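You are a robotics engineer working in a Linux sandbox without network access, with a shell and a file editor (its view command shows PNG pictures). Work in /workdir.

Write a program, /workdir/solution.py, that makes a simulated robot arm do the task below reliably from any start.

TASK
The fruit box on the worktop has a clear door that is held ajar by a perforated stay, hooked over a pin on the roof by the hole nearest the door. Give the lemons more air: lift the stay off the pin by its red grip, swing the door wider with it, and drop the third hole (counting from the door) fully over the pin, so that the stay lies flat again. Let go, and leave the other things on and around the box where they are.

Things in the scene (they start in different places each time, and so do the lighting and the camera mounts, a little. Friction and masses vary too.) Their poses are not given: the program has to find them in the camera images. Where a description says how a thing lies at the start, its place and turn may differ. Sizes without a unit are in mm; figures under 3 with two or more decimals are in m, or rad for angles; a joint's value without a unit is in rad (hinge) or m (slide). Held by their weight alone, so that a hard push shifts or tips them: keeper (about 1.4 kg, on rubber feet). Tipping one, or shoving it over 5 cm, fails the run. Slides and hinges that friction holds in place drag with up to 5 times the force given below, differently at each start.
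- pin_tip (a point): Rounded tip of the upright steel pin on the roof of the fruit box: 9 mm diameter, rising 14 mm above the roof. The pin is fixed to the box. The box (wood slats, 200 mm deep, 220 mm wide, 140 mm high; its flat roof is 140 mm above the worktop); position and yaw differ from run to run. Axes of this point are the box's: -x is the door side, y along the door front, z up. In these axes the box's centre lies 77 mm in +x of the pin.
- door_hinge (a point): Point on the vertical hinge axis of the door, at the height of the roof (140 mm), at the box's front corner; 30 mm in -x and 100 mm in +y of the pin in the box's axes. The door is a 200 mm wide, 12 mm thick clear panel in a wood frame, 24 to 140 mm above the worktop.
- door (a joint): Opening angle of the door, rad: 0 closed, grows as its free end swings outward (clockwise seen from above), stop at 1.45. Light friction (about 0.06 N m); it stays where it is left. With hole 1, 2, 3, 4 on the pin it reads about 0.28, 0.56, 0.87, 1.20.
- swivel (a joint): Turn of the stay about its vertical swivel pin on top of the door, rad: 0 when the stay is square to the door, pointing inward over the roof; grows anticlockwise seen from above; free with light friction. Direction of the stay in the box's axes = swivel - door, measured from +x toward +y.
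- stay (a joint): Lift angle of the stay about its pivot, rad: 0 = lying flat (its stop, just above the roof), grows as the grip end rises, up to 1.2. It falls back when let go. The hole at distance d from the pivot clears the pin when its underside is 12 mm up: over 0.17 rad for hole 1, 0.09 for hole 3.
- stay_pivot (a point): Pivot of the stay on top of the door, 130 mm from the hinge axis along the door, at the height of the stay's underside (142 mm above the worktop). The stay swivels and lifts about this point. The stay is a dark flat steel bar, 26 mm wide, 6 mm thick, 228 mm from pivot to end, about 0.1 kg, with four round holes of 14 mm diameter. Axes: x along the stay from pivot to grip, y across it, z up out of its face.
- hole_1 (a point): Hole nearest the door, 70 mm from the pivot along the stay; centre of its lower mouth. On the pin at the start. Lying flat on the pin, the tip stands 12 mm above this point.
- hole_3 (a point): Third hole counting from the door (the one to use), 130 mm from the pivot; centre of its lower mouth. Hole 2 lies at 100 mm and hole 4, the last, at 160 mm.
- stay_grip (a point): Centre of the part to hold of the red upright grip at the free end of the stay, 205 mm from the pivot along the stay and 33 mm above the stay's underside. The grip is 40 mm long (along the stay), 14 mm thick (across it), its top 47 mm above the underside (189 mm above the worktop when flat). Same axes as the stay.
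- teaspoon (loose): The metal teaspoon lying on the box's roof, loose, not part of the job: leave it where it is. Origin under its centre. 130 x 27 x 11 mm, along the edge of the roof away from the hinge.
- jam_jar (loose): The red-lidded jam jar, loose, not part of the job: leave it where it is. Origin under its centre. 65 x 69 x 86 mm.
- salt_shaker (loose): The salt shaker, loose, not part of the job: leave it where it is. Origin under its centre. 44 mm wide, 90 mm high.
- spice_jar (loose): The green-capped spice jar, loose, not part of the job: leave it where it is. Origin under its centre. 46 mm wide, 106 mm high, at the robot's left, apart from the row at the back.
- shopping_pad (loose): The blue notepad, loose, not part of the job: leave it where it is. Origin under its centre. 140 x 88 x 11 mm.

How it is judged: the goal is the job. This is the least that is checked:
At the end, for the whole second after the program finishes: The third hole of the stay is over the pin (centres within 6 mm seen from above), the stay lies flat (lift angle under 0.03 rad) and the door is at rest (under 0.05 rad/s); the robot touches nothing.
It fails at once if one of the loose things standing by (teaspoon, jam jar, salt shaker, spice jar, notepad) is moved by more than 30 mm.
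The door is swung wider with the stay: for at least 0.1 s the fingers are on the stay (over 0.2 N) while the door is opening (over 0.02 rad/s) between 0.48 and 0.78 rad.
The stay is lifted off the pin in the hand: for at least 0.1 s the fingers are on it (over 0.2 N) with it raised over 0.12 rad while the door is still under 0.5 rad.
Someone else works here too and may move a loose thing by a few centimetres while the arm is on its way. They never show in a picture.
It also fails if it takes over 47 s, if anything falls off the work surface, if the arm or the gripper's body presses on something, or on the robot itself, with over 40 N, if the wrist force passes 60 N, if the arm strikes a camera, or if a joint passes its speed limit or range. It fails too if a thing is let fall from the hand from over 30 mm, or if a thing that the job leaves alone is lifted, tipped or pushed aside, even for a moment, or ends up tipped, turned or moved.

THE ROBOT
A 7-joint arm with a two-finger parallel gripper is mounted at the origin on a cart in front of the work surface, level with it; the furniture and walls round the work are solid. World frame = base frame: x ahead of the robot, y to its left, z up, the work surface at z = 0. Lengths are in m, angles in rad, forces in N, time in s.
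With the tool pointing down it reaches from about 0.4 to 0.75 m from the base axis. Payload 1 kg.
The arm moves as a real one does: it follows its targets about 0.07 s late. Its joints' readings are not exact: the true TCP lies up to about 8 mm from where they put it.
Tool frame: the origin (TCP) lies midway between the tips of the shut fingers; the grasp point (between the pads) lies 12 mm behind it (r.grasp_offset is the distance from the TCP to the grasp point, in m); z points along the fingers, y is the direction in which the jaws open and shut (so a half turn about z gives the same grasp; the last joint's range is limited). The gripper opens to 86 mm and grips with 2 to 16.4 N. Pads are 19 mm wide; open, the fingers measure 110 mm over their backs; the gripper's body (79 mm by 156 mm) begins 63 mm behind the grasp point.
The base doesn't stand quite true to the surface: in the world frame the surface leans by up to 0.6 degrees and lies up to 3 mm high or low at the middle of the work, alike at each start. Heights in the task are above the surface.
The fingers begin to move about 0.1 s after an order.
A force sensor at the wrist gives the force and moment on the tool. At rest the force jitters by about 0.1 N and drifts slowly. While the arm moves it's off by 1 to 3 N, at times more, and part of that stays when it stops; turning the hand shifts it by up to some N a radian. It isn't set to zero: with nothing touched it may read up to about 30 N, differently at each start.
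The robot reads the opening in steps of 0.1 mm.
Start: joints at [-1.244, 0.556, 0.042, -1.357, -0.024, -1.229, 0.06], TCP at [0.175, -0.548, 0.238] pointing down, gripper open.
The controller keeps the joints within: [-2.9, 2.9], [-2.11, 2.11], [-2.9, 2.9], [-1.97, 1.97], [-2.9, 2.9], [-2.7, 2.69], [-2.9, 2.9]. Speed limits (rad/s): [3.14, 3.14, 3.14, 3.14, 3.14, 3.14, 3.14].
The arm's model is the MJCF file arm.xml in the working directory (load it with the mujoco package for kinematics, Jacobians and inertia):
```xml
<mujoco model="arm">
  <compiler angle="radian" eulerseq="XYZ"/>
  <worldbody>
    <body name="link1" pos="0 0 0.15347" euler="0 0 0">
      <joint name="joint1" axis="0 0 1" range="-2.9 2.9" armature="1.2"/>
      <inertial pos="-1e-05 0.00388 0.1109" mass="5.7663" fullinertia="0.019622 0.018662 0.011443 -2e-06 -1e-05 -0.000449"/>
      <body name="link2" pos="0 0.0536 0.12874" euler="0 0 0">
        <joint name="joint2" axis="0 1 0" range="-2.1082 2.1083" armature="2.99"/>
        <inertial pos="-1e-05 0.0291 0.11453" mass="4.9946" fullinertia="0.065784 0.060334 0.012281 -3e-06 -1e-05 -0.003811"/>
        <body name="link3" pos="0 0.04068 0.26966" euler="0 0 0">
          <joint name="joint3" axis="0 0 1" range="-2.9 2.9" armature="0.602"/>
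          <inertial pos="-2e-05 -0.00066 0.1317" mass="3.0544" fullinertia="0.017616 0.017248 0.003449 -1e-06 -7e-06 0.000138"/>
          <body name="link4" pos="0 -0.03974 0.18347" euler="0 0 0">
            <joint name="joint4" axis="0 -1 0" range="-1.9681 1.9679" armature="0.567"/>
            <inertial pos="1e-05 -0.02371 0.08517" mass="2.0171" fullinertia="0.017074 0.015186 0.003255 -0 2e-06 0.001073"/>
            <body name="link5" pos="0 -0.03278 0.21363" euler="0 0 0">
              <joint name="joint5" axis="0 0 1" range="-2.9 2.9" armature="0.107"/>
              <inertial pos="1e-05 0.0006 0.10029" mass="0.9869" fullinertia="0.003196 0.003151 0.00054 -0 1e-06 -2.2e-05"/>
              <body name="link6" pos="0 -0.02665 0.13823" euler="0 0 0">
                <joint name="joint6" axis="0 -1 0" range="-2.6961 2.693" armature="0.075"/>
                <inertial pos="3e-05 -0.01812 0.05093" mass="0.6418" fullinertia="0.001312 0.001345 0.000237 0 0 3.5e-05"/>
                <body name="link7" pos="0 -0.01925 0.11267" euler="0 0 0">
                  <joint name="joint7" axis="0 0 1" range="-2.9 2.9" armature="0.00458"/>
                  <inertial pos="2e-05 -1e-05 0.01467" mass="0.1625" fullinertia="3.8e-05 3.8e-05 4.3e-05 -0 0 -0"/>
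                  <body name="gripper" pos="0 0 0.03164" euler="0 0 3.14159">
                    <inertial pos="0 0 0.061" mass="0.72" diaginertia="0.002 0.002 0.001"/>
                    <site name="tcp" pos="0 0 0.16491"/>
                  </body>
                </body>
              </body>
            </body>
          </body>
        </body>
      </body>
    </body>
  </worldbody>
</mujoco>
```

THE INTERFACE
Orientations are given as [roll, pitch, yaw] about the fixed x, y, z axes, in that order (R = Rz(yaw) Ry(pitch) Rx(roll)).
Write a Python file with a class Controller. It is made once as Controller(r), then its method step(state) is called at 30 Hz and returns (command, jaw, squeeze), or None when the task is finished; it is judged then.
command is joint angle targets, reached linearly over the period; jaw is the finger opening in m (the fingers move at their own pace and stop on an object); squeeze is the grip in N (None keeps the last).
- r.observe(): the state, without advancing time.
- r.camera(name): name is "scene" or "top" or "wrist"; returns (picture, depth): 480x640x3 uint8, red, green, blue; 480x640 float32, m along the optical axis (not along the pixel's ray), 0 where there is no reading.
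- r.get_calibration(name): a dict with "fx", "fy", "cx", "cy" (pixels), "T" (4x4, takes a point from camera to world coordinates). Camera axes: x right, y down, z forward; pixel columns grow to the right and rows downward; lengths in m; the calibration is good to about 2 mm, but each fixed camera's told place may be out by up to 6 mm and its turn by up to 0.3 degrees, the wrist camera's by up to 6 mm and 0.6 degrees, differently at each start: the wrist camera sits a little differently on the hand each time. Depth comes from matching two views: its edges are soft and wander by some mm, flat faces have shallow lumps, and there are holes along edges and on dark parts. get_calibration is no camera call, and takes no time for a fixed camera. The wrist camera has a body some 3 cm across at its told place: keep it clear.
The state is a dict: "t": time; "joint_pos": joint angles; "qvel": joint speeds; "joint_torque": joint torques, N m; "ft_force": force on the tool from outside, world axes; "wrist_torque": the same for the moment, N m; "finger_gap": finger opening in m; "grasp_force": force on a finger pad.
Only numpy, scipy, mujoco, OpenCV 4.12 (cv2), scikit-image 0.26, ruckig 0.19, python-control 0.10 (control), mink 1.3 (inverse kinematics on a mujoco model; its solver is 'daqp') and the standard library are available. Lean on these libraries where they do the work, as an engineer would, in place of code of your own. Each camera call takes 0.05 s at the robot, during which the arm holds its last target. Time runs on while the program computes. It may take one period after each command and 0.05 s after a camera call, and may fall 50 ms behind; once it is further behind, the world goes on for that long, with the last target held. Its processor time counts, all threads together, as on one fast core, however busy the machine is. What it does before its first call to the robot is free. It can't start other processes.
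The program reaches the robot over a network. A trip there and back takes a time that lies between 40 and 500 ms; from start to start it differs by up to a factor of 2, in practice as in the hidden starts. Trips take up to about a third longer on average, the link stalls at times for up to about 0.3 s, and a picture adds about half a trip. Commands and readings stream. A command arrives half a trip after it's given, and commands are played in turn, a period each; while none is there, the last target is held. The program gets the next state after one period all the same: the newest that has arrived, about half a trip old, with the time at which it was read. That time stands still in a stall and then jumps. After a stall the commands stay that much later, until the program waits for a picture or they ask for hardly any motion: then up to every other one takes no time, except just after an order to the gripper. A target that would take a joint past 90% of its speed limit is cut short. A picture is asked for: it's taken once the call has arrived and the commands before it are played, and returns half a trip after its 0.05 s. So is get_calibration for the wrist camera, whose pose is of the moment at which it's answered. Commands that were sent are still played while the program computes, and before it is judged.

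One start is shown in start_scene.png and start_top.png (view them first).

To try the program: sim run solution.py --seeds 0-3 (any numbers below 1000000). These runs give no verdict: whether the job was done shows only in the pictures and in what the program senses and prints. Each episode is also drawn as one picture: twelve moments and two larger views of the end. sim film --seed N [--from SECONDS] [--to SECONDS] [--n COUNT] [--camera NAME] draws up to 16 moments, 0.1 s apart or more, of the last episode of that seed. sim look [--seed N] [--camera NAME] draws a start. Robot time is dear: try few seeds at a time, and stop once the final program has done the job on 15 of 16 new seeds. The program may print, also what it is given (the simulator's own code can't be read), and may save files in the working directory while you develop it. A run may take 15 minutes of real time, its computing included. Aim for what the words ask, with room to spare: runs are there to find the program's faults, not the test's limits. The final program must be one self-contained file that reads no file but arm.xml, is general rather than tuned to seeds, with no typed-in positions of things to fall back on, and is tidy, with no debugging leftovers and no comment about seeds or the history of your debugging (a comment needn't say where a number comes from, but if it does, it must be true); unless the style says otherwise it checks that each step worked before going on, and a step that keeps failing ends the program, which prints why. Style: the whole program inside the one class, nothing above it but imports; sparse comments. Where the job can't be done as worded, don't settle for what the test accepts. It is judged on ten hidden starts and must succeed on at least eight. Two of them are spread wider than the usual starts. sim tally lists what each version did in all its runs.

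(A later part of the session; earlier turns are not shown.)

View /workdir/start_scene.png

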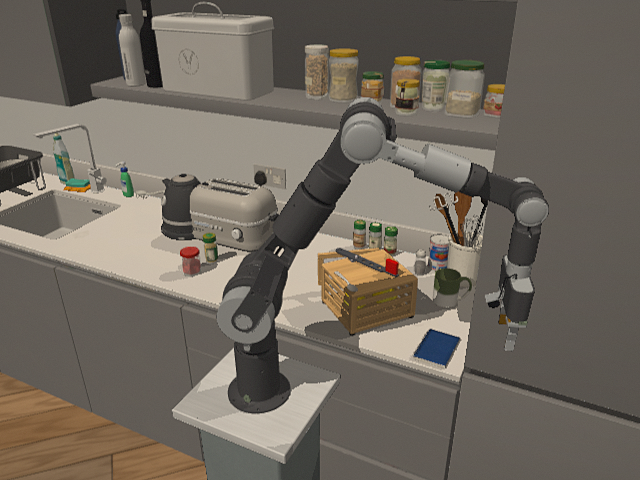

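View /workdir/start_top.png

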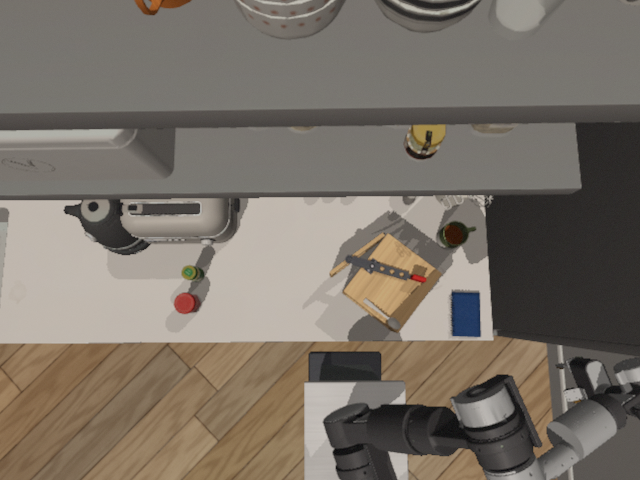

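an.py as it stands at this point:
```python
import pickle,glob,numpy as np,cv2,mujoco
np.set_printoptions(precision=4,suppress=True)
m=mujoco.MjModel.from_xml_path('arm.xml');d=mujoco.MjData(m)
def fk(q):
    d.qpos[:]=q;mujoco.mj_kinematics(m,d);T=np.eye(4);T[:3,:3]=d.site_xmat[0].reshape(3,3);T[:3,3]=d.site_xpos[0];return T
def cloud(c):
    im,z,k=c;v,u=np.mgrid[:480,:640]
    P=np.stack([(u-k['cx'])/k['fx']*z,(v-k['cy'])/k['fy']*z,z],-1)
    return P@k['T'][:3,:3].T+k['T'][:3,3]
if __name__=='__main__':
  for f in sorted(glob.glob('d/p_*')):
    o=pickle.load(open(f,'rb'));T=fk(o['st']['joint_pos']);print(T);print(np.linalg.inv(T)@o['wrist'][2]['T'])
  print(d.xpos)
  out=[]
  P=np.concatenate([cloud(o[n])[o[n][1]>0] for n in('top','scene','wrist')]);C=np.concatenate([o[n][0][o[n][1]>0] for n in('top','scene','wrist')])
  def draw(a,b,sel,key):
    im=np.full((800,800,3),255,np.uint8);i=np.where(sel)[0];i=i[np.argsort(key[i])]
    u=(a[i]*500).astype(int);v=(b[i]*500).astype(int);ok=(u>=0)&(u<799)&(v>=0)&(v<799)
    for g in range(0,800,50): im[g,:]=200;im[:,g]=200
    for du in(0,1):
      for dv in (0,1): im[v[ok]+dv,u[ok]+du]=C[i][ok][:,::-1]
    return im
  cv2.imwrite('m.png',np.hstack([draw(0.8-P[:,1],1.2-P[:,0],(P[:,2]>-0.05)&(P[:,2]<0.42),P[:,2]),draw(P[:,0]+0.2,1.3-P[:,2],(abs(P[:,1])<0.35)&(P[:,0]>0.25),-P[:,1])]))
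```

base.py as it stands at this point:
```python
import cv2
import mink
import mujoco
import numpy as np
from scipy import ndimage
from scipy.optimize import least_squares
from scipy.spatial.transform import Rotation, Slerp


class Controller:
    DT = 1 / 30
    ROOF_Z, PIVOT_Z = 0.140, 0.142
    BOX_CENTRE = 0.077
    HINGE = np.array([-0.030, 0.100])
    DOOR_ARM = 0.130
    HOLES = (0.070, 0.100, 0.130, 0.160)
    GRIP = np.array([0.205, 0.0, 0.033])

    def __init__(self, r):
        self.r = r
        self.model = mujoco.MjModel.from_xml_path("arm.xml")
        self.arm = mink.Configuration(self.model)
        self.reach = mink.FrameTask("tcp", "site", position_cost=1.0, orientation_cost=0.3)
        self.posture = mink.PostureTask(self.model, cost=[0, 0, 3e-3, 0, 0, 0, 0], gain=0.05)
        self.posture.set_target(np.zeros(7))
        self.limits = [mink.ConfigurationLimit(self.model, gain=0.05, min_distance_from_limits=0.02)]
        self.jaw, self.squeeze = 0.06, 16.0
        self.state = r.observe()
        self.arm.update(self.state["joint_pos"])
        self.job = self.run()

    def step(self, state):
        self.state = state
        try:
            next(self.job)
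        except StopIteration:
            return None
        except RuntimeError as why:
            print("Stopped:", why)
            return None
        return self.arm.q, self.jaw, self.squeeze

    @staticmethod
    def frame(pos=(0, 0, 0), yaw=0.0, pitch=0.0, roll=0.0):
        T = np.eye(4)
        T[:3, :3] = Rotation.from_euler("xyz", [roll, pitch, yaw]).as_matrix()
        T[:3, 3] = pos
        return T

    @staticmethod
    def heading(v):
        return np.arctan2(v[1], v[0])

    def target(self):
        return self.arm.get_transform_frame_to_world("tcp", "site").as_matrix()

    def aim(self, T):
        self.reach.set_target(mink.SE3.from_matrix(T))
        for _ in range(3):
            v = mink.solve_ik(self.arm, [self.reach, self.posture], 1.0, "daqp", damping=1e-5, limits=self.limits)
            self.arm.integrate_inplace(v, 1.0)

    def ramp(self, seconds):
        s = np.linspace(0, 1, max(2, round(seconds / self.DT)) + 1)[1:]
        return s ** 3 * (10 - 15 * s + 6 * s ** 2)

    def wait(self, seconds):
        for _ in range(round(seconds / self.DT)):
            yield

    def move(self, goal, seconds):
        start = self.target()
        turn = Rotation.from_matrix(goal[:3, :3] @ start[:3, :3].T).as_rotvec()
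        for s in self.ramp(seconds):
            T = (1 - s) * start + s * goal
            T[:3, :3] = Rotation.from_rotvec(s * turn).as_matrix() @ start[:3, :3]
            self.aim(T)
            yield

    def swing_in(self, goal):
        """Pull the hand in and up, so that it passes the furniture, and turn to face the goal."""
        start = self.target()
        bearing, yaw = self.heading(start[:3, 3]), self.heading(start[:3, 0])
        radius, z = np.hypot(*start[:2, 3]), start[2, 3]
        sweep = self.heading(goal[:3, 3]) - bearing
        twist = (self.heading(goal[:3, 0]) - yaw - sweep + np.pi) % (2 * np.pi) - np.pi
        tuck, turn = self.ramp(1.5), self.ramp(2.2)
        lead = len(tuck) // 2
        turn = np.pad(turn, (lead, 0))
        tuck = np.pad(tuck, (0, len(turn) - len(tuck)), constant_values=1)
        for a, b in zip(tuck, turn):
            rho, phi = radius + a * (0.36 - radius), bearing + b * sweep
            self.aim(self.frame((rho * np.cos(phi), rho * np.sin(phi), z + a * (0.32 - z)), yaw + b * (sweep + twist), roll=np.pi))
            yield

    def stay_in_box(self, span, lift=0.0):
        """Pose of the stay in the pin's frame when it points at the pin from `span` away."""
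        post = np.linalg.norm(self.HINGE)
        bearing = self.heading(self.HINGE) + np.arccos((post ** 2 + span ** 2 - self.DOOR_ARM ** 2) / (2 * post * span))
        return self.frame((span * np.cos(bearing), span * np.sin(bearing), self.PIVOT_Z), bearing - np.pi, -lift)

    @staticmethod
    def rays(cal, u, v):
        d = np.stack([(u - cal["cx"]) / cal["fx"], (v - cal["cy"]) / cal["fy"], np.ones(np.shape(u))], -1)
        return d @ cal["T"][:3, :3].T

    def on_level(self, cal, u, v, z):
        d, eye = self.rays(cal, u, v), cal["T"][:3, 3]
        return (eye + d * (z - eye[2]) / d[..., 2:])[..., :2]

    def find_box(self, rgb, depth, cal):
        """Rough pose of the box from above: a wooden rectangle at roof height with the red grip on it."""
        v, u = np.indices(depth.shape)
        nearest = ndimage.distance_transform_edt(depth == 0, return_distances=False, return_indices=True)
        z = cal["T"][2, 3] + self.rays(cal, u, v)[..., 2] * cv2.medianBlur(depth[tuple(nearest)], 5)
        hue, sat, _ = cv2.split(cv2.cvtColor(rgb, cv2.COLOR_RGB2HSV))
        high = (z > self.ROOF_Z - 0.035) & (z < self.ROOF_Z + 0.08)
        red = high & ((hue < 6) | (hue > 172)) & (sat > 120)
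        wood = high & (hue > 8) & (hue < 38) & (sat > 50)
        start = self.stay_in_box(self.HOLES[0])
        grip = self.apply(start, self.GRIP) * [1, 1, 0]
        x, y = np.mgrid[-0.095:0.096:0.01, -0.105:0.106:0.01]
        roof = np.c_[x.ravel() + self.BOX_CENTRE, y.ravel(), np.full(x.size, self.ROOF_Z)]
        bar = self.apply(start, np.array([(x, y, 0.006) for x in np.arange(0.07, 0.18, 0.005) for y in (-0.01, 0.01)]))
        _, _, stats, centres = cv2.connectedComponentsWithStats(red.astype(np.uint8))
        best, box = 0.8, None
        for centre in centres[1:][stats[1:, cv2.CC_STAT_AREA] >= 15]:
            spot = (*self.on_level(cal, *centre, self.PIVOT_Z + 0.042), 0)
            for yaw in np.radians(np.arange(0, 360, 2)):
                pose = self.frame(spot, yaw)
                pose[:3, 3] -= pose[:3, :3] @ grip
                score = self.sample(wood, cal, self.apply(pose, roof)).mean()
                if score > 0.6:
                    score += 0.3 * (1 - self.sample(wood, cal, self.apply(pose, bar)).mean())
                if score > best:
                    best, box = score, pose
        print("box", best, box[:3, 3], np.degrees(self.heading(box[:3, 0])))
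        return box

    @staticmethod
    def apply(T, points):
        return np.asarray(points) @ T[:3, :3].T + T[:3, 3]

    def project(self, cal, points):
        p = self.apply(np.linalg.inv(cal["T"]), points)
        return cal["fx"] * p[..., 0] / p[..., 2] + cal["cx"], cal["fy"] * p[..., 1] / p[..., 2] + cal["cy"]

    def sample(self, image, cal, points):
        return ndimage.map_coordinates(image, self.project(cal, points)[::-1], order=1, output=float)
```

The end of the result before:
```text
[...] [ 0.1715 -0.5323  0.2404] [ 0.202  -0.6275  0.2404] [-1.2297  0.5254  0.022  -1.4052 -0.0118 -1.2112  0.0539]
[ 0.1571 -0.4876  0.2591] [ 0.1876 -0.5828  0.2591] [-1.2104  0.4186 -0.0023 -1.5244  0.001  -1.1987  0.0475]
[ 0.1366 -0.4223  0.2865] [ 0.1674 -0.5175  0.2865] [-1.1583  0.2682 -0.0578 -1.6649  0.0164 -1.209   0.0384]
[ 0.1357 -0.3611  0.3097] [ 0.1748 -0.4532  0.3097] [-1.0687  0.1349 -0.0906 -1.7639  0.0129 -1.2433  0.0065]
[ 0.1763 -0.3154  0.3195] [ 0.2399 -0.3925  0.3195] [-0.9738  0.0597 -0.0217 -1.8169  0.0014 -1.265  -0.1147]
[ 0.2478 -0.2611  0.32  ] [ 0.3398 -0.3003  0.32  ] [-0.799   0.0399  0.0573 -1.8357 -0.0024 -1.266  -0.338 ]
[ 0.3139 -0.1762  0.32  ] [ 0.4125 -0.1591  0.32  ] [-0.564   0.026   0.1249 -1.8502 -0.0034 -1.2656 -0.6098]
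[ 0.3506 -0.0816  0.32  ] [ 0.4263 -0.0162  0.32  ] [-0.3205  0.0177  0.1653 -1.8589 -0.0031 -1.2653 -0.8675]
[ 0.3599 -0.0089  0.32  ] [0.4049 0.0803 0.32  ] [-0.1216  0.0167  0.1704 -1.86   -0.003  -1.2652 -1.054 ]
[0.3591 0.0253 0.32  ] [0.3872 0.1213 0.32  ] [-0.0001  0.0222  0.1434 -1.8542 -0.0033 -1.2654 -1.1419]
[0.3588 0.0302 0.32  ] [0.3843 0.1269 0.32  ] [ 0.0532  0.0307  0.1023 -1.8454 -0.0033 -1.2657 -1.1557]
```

```bash
cd /workdir; sed -i 's|lead = len(tuck) // 2|lead = len(tuck) * 2 // 3|; s|(0.36 - radius)|(0.34 - radius)|' base.py probe.py; sim run probe.py --seeds 20,23,35; ls d pics | tail -30
```

```text
seed 20: ran (13.22 s)
  peaks (forces smoothed over 0.04 s; joint_speed as a share of its limit): {'wrist_N': 5.02, 'joint_speed': 0.46}
  printed:
    box 1.1390399669624847 [ 0.46018661 -0.03690972  0.        ] -114.0
    7530
seed 23: ran (13.45 s)
  peaks (forces smoothed over 0.04 s; joint_speed as a share of its limit): {'wrist_N': 1.49, 'joint_speed': 0.46}
  printed:
    box 1.1090054010297932 [0.49435924 0.08796252 0.        ] -120.00000000000001
    4047
seed 35: ran (13.09 s, 0.05 s of it while the program computed)
  peaks (forces smoothed over 0.04 s; joint_speed as a share of its limit): {'wrist_N': 1.67, 'joint_speed': 0.46}
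  printed:
    box 1.1140755675548053 [0.41805267 0.0966811  0.        ] -62.00000000000002
    1480
seed 20 drawn, picture: /workdir/pics/film_5_20.png
seed 23 drawn, picture: /workdir/pics/film_5_23.png
seed 35 drawn, picture: /workdir/pics/film_5_35.png
3 run
look_16.png
look_17.png
look_18.png
look_19.png
look_2.png
look_20.png
look_21.png
look_22.png
look_23.png
look_24.png
look_25.png
look_26.png
look_27.png
look_28.png
look_29.png
look_3.png
look_30.png
look_31.png
look_32.png
look_33.png
look_34.png
look_35.png
look_36.png
look_37.png
look_4.png
look_5.png
look_6.png
look_7.png
look_8.png
look_9.png
```

```bash
cd /workdir; cat > an4.py <<'E'
from an import *
rows=[]
for i in('7530','4047','1480'):
    L=[pickle.load(open(f'd/w_{i}_{t}.pkl','rb')) for t in 'abcde']
    rows.append(np.hstack([L[j]['c'][0][...,::-1] for j in (1,2,4)]))
    for o in L:
        T=fk(o['st']['joint_pos']);P=cloud(o['c']);s=(abs(P[...,2]-.14)<.012)&(cv2.cvtColor(o['c'][0],cv2.COLOR_RGB2HSV)[...,1]>70)
        p=P[s];A=np.c_[p[:,:2]-o['box'][:2,3],np.ones(len(p))];w=np.linalg.lstsq(A,p[:,2],rcond=None)[0]
        print((T-o['tgt'])[:3,3]*1e3,(o['st']['joint_pos']-o['q'])*1e3,(np.linalg.inv(T)@o['c'][2]['T'])[:3,3],w,np.std(A@w-p[:,2]).round(4),o['st']['ft_force'])
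cv2.imwrite('m.png',np.vstack(rows))
E
python3 an4.py
```

View /workdir/m.png

View /workdir/pics/film_5_20.png

```text
[-0.0004  0.0974 -0.3659] [ 0.3677  0.8285 -0.0846  0.0356 -0.1325 -0.0228 -0.0071] [ 0.0841 -0.0104 -0.1441] [-0.0084 -0.0116  0.1452] 0.0018 [ 6.4764 -4.8793  1.6484]
[ 0.1199 -0.4402  0.0724] [-0.6176  0.1702 -0.0155  0.4161 -0.4497 -0.0053 -0.0398] [ 0.0841 -0.0104 -0.1441] [-0.0051 -0.0161  0.1452] 0.0018 [ 7.8233 -5.5945  1.3584]
[0.1271 0.2831 0.0098] [ 0.7281  0.0321 -0.1003  0.072   0.0226  0.1356 -0.029 ] [ 0.0841 -0.0104 -0.1441] [-0.0054 -0.0164  0.1451] 0.0017 [ 7.972  -5.5788  1.6265]
[-0.3298 -0.1804 -0.4413] [-0.005   0.802  -0.5871 -0.2872  0.1412  0.0408 -0.0304] [ 0.0841 -0.0104 -0.1441] [-0.0047 -0.0122  0.1451] 0.0012 [ 8.1028 -5.5209  1.4262]
[ 0.1893 -0.069  -0.215 ] [-0.094   0.7943 -0.012   0.5591  0.0963 -0.0137 -0.0245] [ 0.0841 -0.0104 -0.1441] [-0.0047 -0.0119  0.1452] 0.0013 [ 7.9683 -5.2672  1.8088]
[-0.0158 -0.0517 -0.4867] [ 0.3311  1.0932 -0.1811  0.0649 -0.4508 -0.053   0.0666] [ 0.0841 -0.0104 -0.1441] [-0.0035 -0.0174  0.1474] 0.002 [-12.6746   7.1688  -0.9426]
[ 0.1366 -0.0522  0.0414] [-0.1678  0.0187  0.0862  0.1533 -0.1004  0.1685 -0.1088] [ 0.0842 -0.0103 -0.1441] [ 0.0017 -0.0176  0.1478] 0.002 [-13.1695   5.6971  -1.1297]
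[ 0.069  -0.0235  0.0209] [-0.0013  0.0065 -0.072   0.071   0.0147  0.1284 -0.0302] [ 0.0841 -0.0104 -0.1441] [ 0.001  -0.0174  0.1472] 0.0018 [-13.277    6.1571  -1.0835]
[-0.0636 -0.2372 -0.2042] [-0.0413  0.4875 -0.5208 -0.007   0.0951  0.1531 -0.0461] [ 0.0841 -0.0104 -0.1441] [ 0.0046 -0.0125  0.1485] 0.0013 [-13.5661   6.0202  -1.0868]
[-0.13   -0.0532 -0.0182] [-0.1144  0.0014 -0.0082 -0.0567  0.0762 -0.3    -0.0481] [ 0.0841 -0.0104 -0.1441] [ 0.0025 -0.0126  0.1475] 0.0013 [-13.5184   5.7886  -0.9727]
[ 0.0954 -0.1534 -0.1904] [ 0.3637  0.6269 -0.1925  0.1709 -0.8994 -0.0092  0.0563] [ 0.084  -0.0104 -0.1441] [-0.0036 -0.0117  0.1395] 0.0016 [-4.1227  1.3746 -1.0604]
[0.1894 0.3332 0.0004] [-0.0635  0.206   0.1511  0.4314  0.9045  0.2067 -0.0923] [ 0.0841 -0.0104 -0.1441] [-0.0001 -0.0168  0.1394] 0.0016 [-4.7285  1.1966 -0.9298]
[ 0.0342  0.0263 -0.0232] [ 0.099   0.0732 -0.0222  0.0256 -0.0621  0.0962 -0.0252] [ 0.0841 -0.0104 -0.1441] [-0.0005 -0.0164  0.1391] 0.0015 [-4.8837  1.4912 -1.1081]
[-0.2108 -1.1954 -0.0938] [ 0.0517  0.5074 -2.4108  0.0587  0.1082 -0.0742 -0.0176] [ 0.0841 -0.0104 -0.1441] [-0.0034 -0.0161  0.1399] 0.0013 [-5.143   1.4602 -1.2189]
[ 0.0604 -0.0168 -0.2542] [-0.0421  0.5291 -0.0602  0.0298  0.083   0.3165 -0.014 ] [ 0.0841 -0.0104 -0.1441] [-0.0041 -0.016   0.1399] 0.0013 [-4.826   1.3926 -0.9913]
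```

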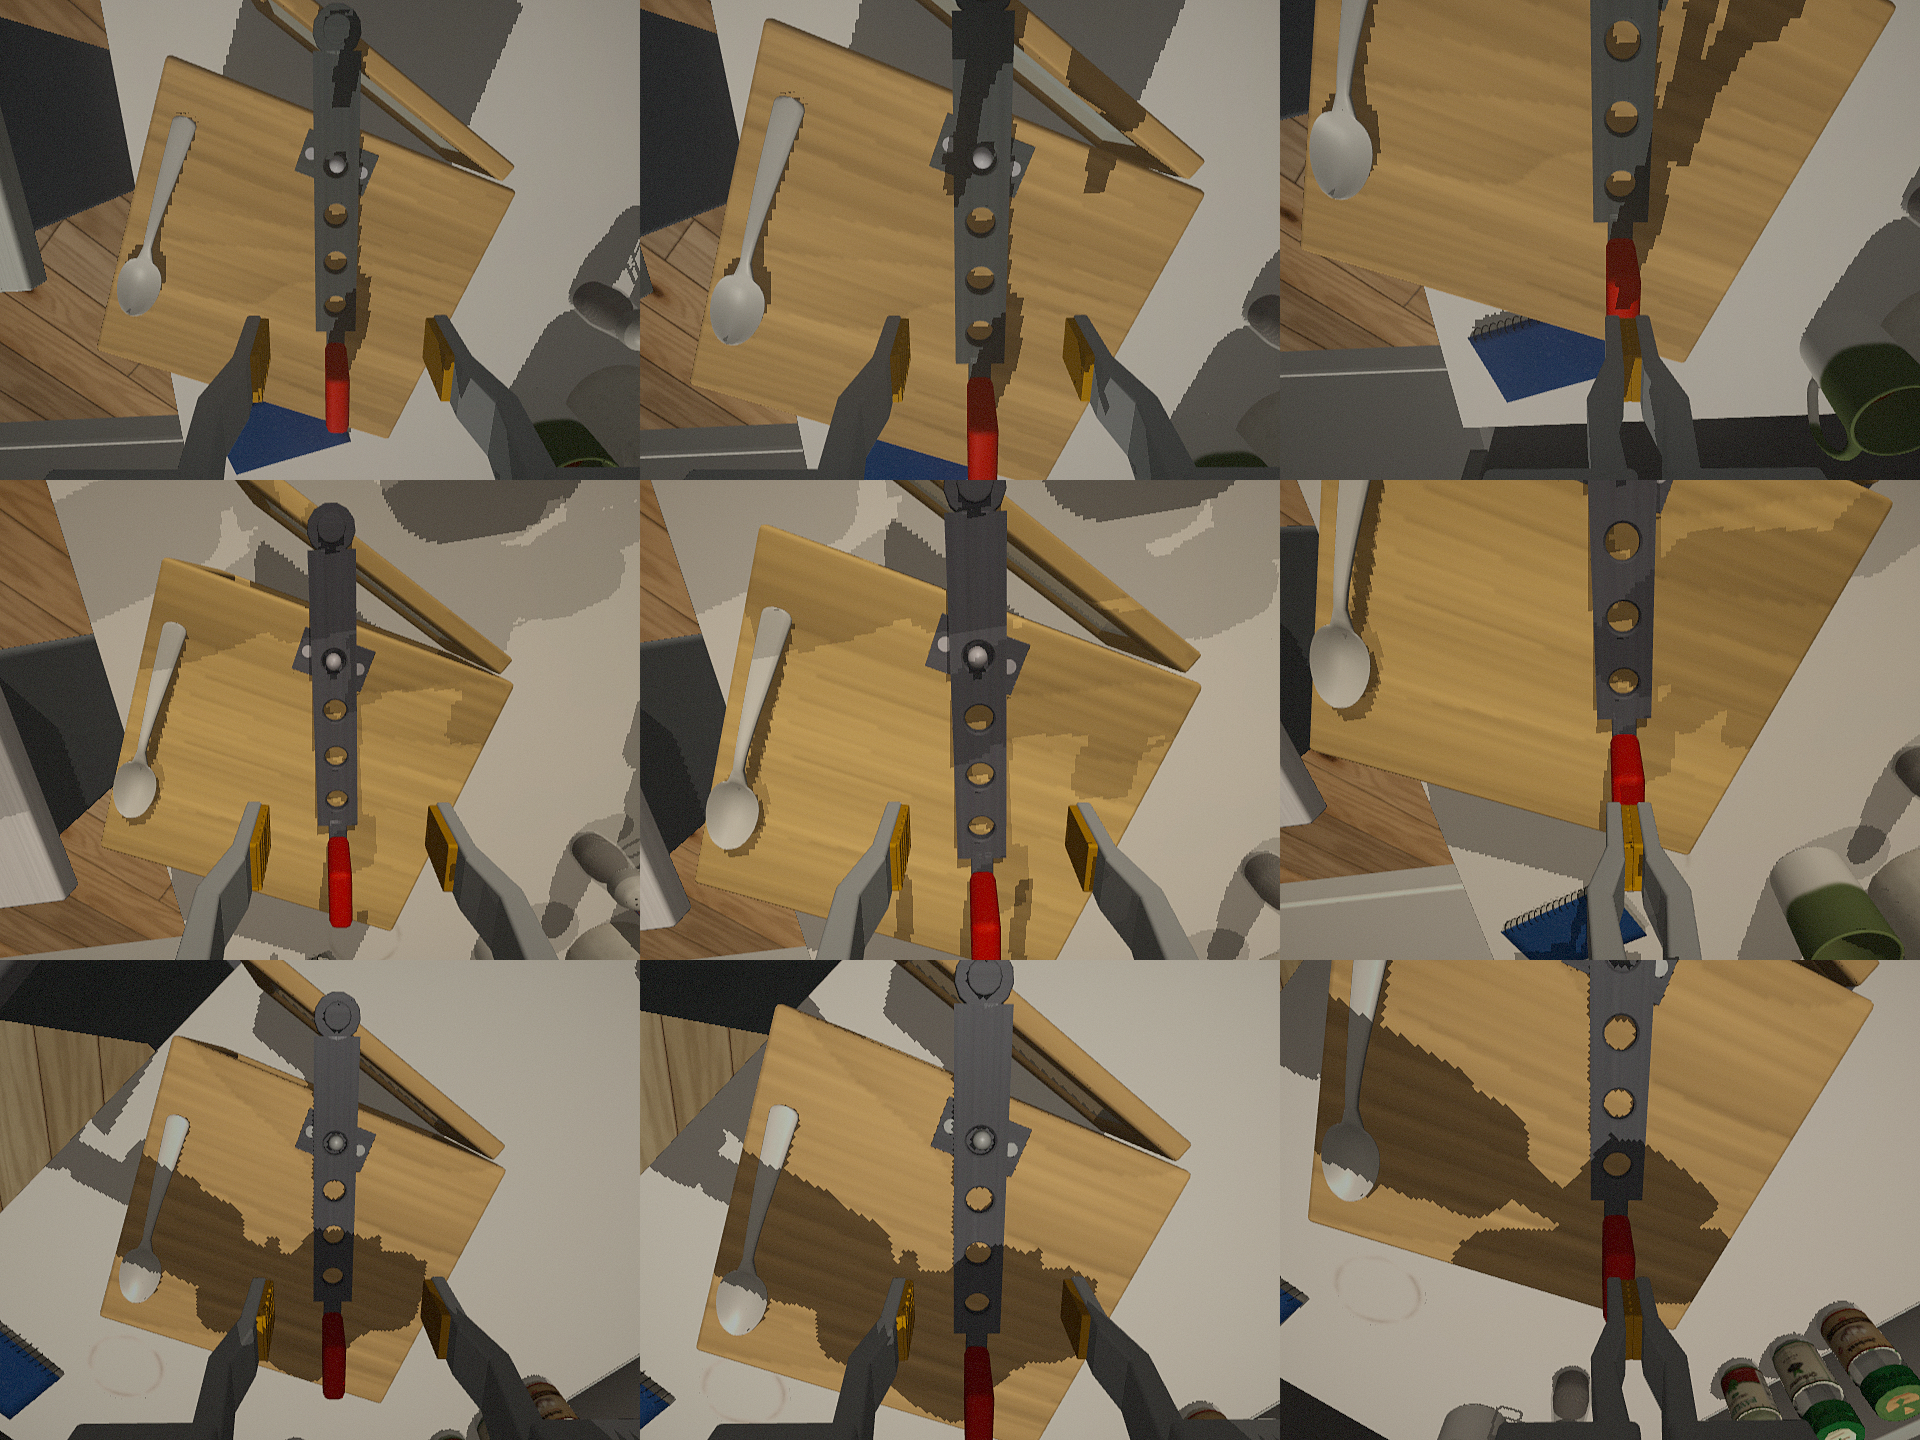

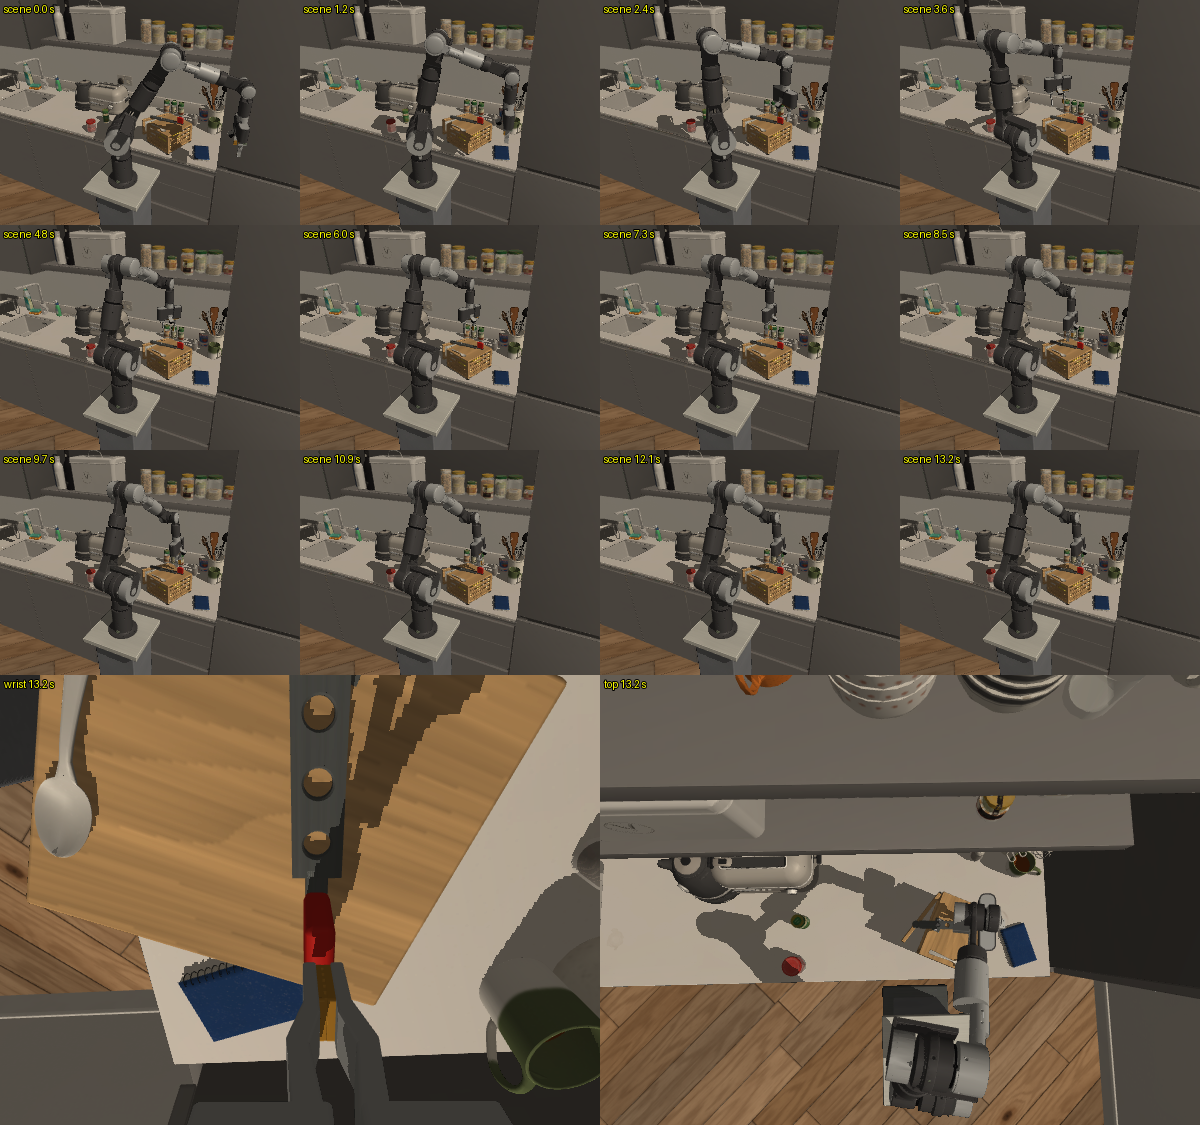

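```bash
cd /workdir; cat > an5.py <<'E'
from an import *
from base import *
import time
class C(Controller):
    @staticmethod
    def woodiness(rgb):
        c = cv2.GaussianBlur(rgb.astype(np.float32), (0, 0), 0.7)
        return (np.minimum(c[..., 0], 1.5 * c[..., 1]) - c[..., 2]) / (c.sum(2) + 6)
    @staticmethod
    def line(a, b, normal, step=0.002):
        points = np.linspace(a, b, round(np.linalg.norm(np.subtract(a, b)) / step) + 1)
        return np.c_[points, np.tile(normal, (len(points), 1))]
    def fit(self, view, pose, edges, levels, free, reaches):
        wood, cal = view
        normal = np.c_[edges[:, 2:], np.zeros(len(edges))]
        def moved(x):
            d=np.zeros(6);d[free]=x
            return pose @ self.frame(d[:3], *d[3:])
        for reach in reaches:
            eye = self.apply(np.linalg.inv(pose), cal["T"][:3, 3])
            wall_seen = np.sum((eye[:2] - edges[:, :2]) * edges[:, 2:], 1) > 0
            points = np.c_[edges[:, :2], np.where(wall_seen, *levels)]
            t = np.arange(-reach, reach, 0.0002)
            step = ndimage.gaussian_filter1d(self.sample(wood, cal, self.apply(pose, points[:, None] + t[:, None] * normal[:, None])), 3, order=1)
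            step=np.nan_to_num(step)
            ok = step.max(1) > 0.008
            found = (points + t[step.argmax(1), None] * normal)[ok]
            sight = self.apply(pose, found) - cal["T"][:3, 3]
            def gaps(x):
                T = np.linalg.inv(moved(x))
                o, d = self.apply(T, cal["T"][:3, 3]) - points[ok], sight @ T[:3, :3].T
                return np.sum((o - d * o[:, 2:] / d[:, 2:]) * normal[ok], 1)*1e3
            r = least_squares(gaps, np.zeros(len(free)), loss="cauchy", f_scale=reach*100,x_scale='jac',max_nfev=15)
            pose = moved(r.x)
        return pose, ok, r.fun,found
    def sample(self, image, cal, points):
        return ndimage.map_coordinates(image, self.project(cal, points)[::-1], order=1, output=float,cval=np.nan)
c=C.__new__(C)
L=c.line
roof=np.vstack([L((-.023,-.1),(-.023,.1),(1,0),.005),L((.177,-.1),(.177,.1),(-1,0),.005),L((-.015,.11),(.17,.11),(0,-1),.005),L((-.015,-.11),(.17,-.11),(0,1),.005)])
a=np.linspace(0,2*np.pi,16,endpoint=False);ring=np.c_[np.cos(a),np.sin(a)]
bar=np.vstack([L((.085,s*.013),(.175,s*.013),(0,s)) for s in(1,-1)]+[np.c_[ring*.007+(h,0),-ring] for h in c.HOLES[1:]])
rows=[]
for i in('7530','4047','1480'):
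    row=[]
    for t in 'abcd':
        o=pickle.load(open(f'd/w_{i}_{t}.pkl','rb'));im,z,cal=o['c'];view=(c.woodiness(im),cal)
        for free in([0,1,2,3,4,5],[0,1,2,3]):
            t0=time.process_time()
            B,ok,res,f=c.fit(view,o['box']@c.frame((0,0,.14)),roof,(0,0),free,(.02,.006,.003))
            S,ok2,res2,f2=c.fit(view,B@c.frame((0,0,-.14))@c.stay_in_box(.07),bar,(0,.006),[0,1,3],(.009,.003))
            rel=np.linalg.inv(B)@S
            print(i,t,B[:3,3]*1e3,Rotation.from_matrix(B[:3,:3]).as_euler('xyz',degrees=True).round(2),ok.sum(),np.median(abs(res)).round(2),'| h1',(c.apply(rel,(.07,0,0))[:2]*1e3).round(1),'arm',(np.linalg.norm(rel[:2,3]-c.HINGE)*1e3).round(1),ok2.sum(),np.median(res2).round(2),np.std(res2).round(2),round(time.process_time()-t0,3))
        if t in 'bc':
            x,y=np.mgrid[-.09:.19:.0005,-.13:.13:.0005];u,v=c.project(cal,c.apply(B,np.dstack([x,y,0*x])))
            R=cv2.remap(np.dstack([np.clip(view[0]*500+50,0,255).astype(np.uint8)]*3),u.astype('f'),v.astype('f'),1)
            for p in f: cv2.circle(R,(round((p[1]+.13)*2000),round((p[0]+.09)*2000)),1,(0,0,255))
            row.append(R)
        if t=='c':
            x,y=np.mgrid[-.028:.02799:.0001,-.03:.03:.0001];u,v=c.project(cal,c.apply(B,np.dstack([x,y,0*x+.001])))
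            R=cv2.remap(im[...,::-1].copy(),u.astype('f'),v.astype('f'),1);R[30::50,::3]=255;R[::3,::50]=255;row.append(R)
            x,y=np.mgrid[.1:.21199:.0002,-.02:.02:.0002];u,v=c.project(cal,c.apply(S,np.dstack([x,y,0*x+.006])))
            R=cv2.remap(im[...,::-1].copy(),u.astype('f'),v.astype('f'),1);R[::50,::3]=255;row.append(R)
    rows.append(np.hstack([r[:560] for r in row]))
cv2.imwrite('m.png',np.vstack(rows))
E
python3 an5.py
```

View /workdir/m.png

```text
7530 a [458.3409 -31.7819 143.9417] [   0.82   -1.3  -113.52] 117 0.14 | h1 [2.3 0.3] arm 129.3 138 -0.2 0.17 0.021
7530 a [458.7494 -31.9888 144.4858] [   0.      0.   -113.35] 116 0.18 | h1 [2.4 0. ] arm 129.0 138 -0.16 0.21 0.018
7530 b [458.6007 -34.8746 142.7876] [   0.22   -1.01 -113.54] 108 0.09 | h1 [0.7 0.2] arm 129.5 138 0.01 0.22 0.019
7530 b [458.5439 -34.8651 145.633 ] [   0.      0.   -113.54] 106 0.27 | h1 [ 0.2 -0.1] arm 129.9 138 -0.01 0.2 0.02
7530 c [459.1132 -34.7623 142.9432] [   0.44   -1.08 -113.58] 100 0.11 | h1 [0.6 0.3] arm 129.4 138 0.0 0.2 0.018
7530 c [459.5173 -35.0177 144.4744] [   0.      0.   -113.42] 102 0.35 | h1 [ 0.3 -0.3] arm 130.0 139 0.0 0.3 0.02
7530 d [458.8319 -34.1113 142.617 ] [   0.11   -1.04 -113.58] 72 0.05 | h1 [0.5 0. ] arm 129.7 136 0.01 0.2 0.02
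7530 d [457.5405 -35.6557 144.102 ] [   0.      0.   -113.12] 68 0.11 | h1 [-1.6  0.5] arm 129.4 137 0.0 0.29 0.017
4047 a [489.345   87.4008 146.7655] [   2.25   -1.21 -118.26] 120 0.12 | h1 [3.9 1.8] arm 127.2 137 -0.3 0.27 0.026
4047 a [490.4629  86.7044 146.2565] [   0.      0.   -118.11] 98 0.16 | h1 [4.6 0.1] arm 128.5 138 -0.24 0.2 0.019
4047 b [489.786   85.3938 144.441 ] [   3.27   -0.99 -118.36] 117 0.12 | h1 [3.4 2.7] arm 126.7 139 -0.01 0.26 0.024
4047 b [492.1418  84.2757 146.1596] [   0.      0.   -118.14] 100 0.26 | h1 [ 3.6 -0.2] arm 129.2 139 -0.0 0.35 0.019
4047 c [490.6803  82.0305 144.8321] [   0.39   -1.02 -118.35] 109 0.1 | h1 [0.5 0.1] arm 129.9 139 -0.0 0.29 0.022
4047 c [491.176   81.7647 146.4535] [   0.      0.   -118.32] 113 0.25 | h1 [ 0.2 -0.6] arm 130.7 139 -0.01 0.33 0.021
4047 d [490.371   82.8611 145.8258] [   0.59   -0.73 -118.24] 80 0.01 | h1 [-0.2  0.3] arm 129.8 138 0.04 0.27 0.018
4047 d [490.1678  81.9148 146.9675] [   0.      0.   -118.07] 80 0.2 | h1 [-1.2 -0. ] arm 130.3 138 0.0 0.28 0.019
1480 a [418.6564  91.7452 137.9375] [  0.35  -1.28 -61.71] 69 0.11 | h1 [4. 0.] arm 128.3 138 -0.32 0.23 0.022
1480 a [420.6391  92.4527 141.4695] [  0.     0.   -62.04] 69 0.13 | h1 [ 2.6 -1.2] arm 129.7 138 -0.39 0.32 0.022
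1480 b [421.9814  92.022  135.1757] [ -0.02  -2.29 -61.92] 135 0.16 | h1 [4.3 0.6] arm 127.8 139 -0.11 0.18 0.026
1480 b [423.8193  87.763  136.5368] [  0.     0.   -62.08] 108 0.14 | h1 [-0.3  1. ] arm 128.8 139 -0.0 0.29 0.021
1480 c [424.5134  90.4327 135.9518] [ -0.71  -0.96 -62.46] 134 0.16 | h1 [ 1.6 -0.3] arm 130.0 139 -0.0 0.27 0.024
1480 c [423.337   88.4683 137.7921] [  0.     0.   -61.89] 134 0.31 | h1 [-0.2  1.5] arm 128.2 139 -0.01 0.27 0.022
1480 d [424.3649  88.4374 136.8754] [ -0.64  -0.61 -62.48] 98 0.02 | h1 [ 0.6 -0. ] arm 129.9 138 0.01 0.25 0.019
1480 d [423.5009  87.1799 137.9167] [  0.    0.  -62.1] 96 0.16 | h1 [-0.2  1.4] arm 128.5 138 -0.0 0.19 0.017
```

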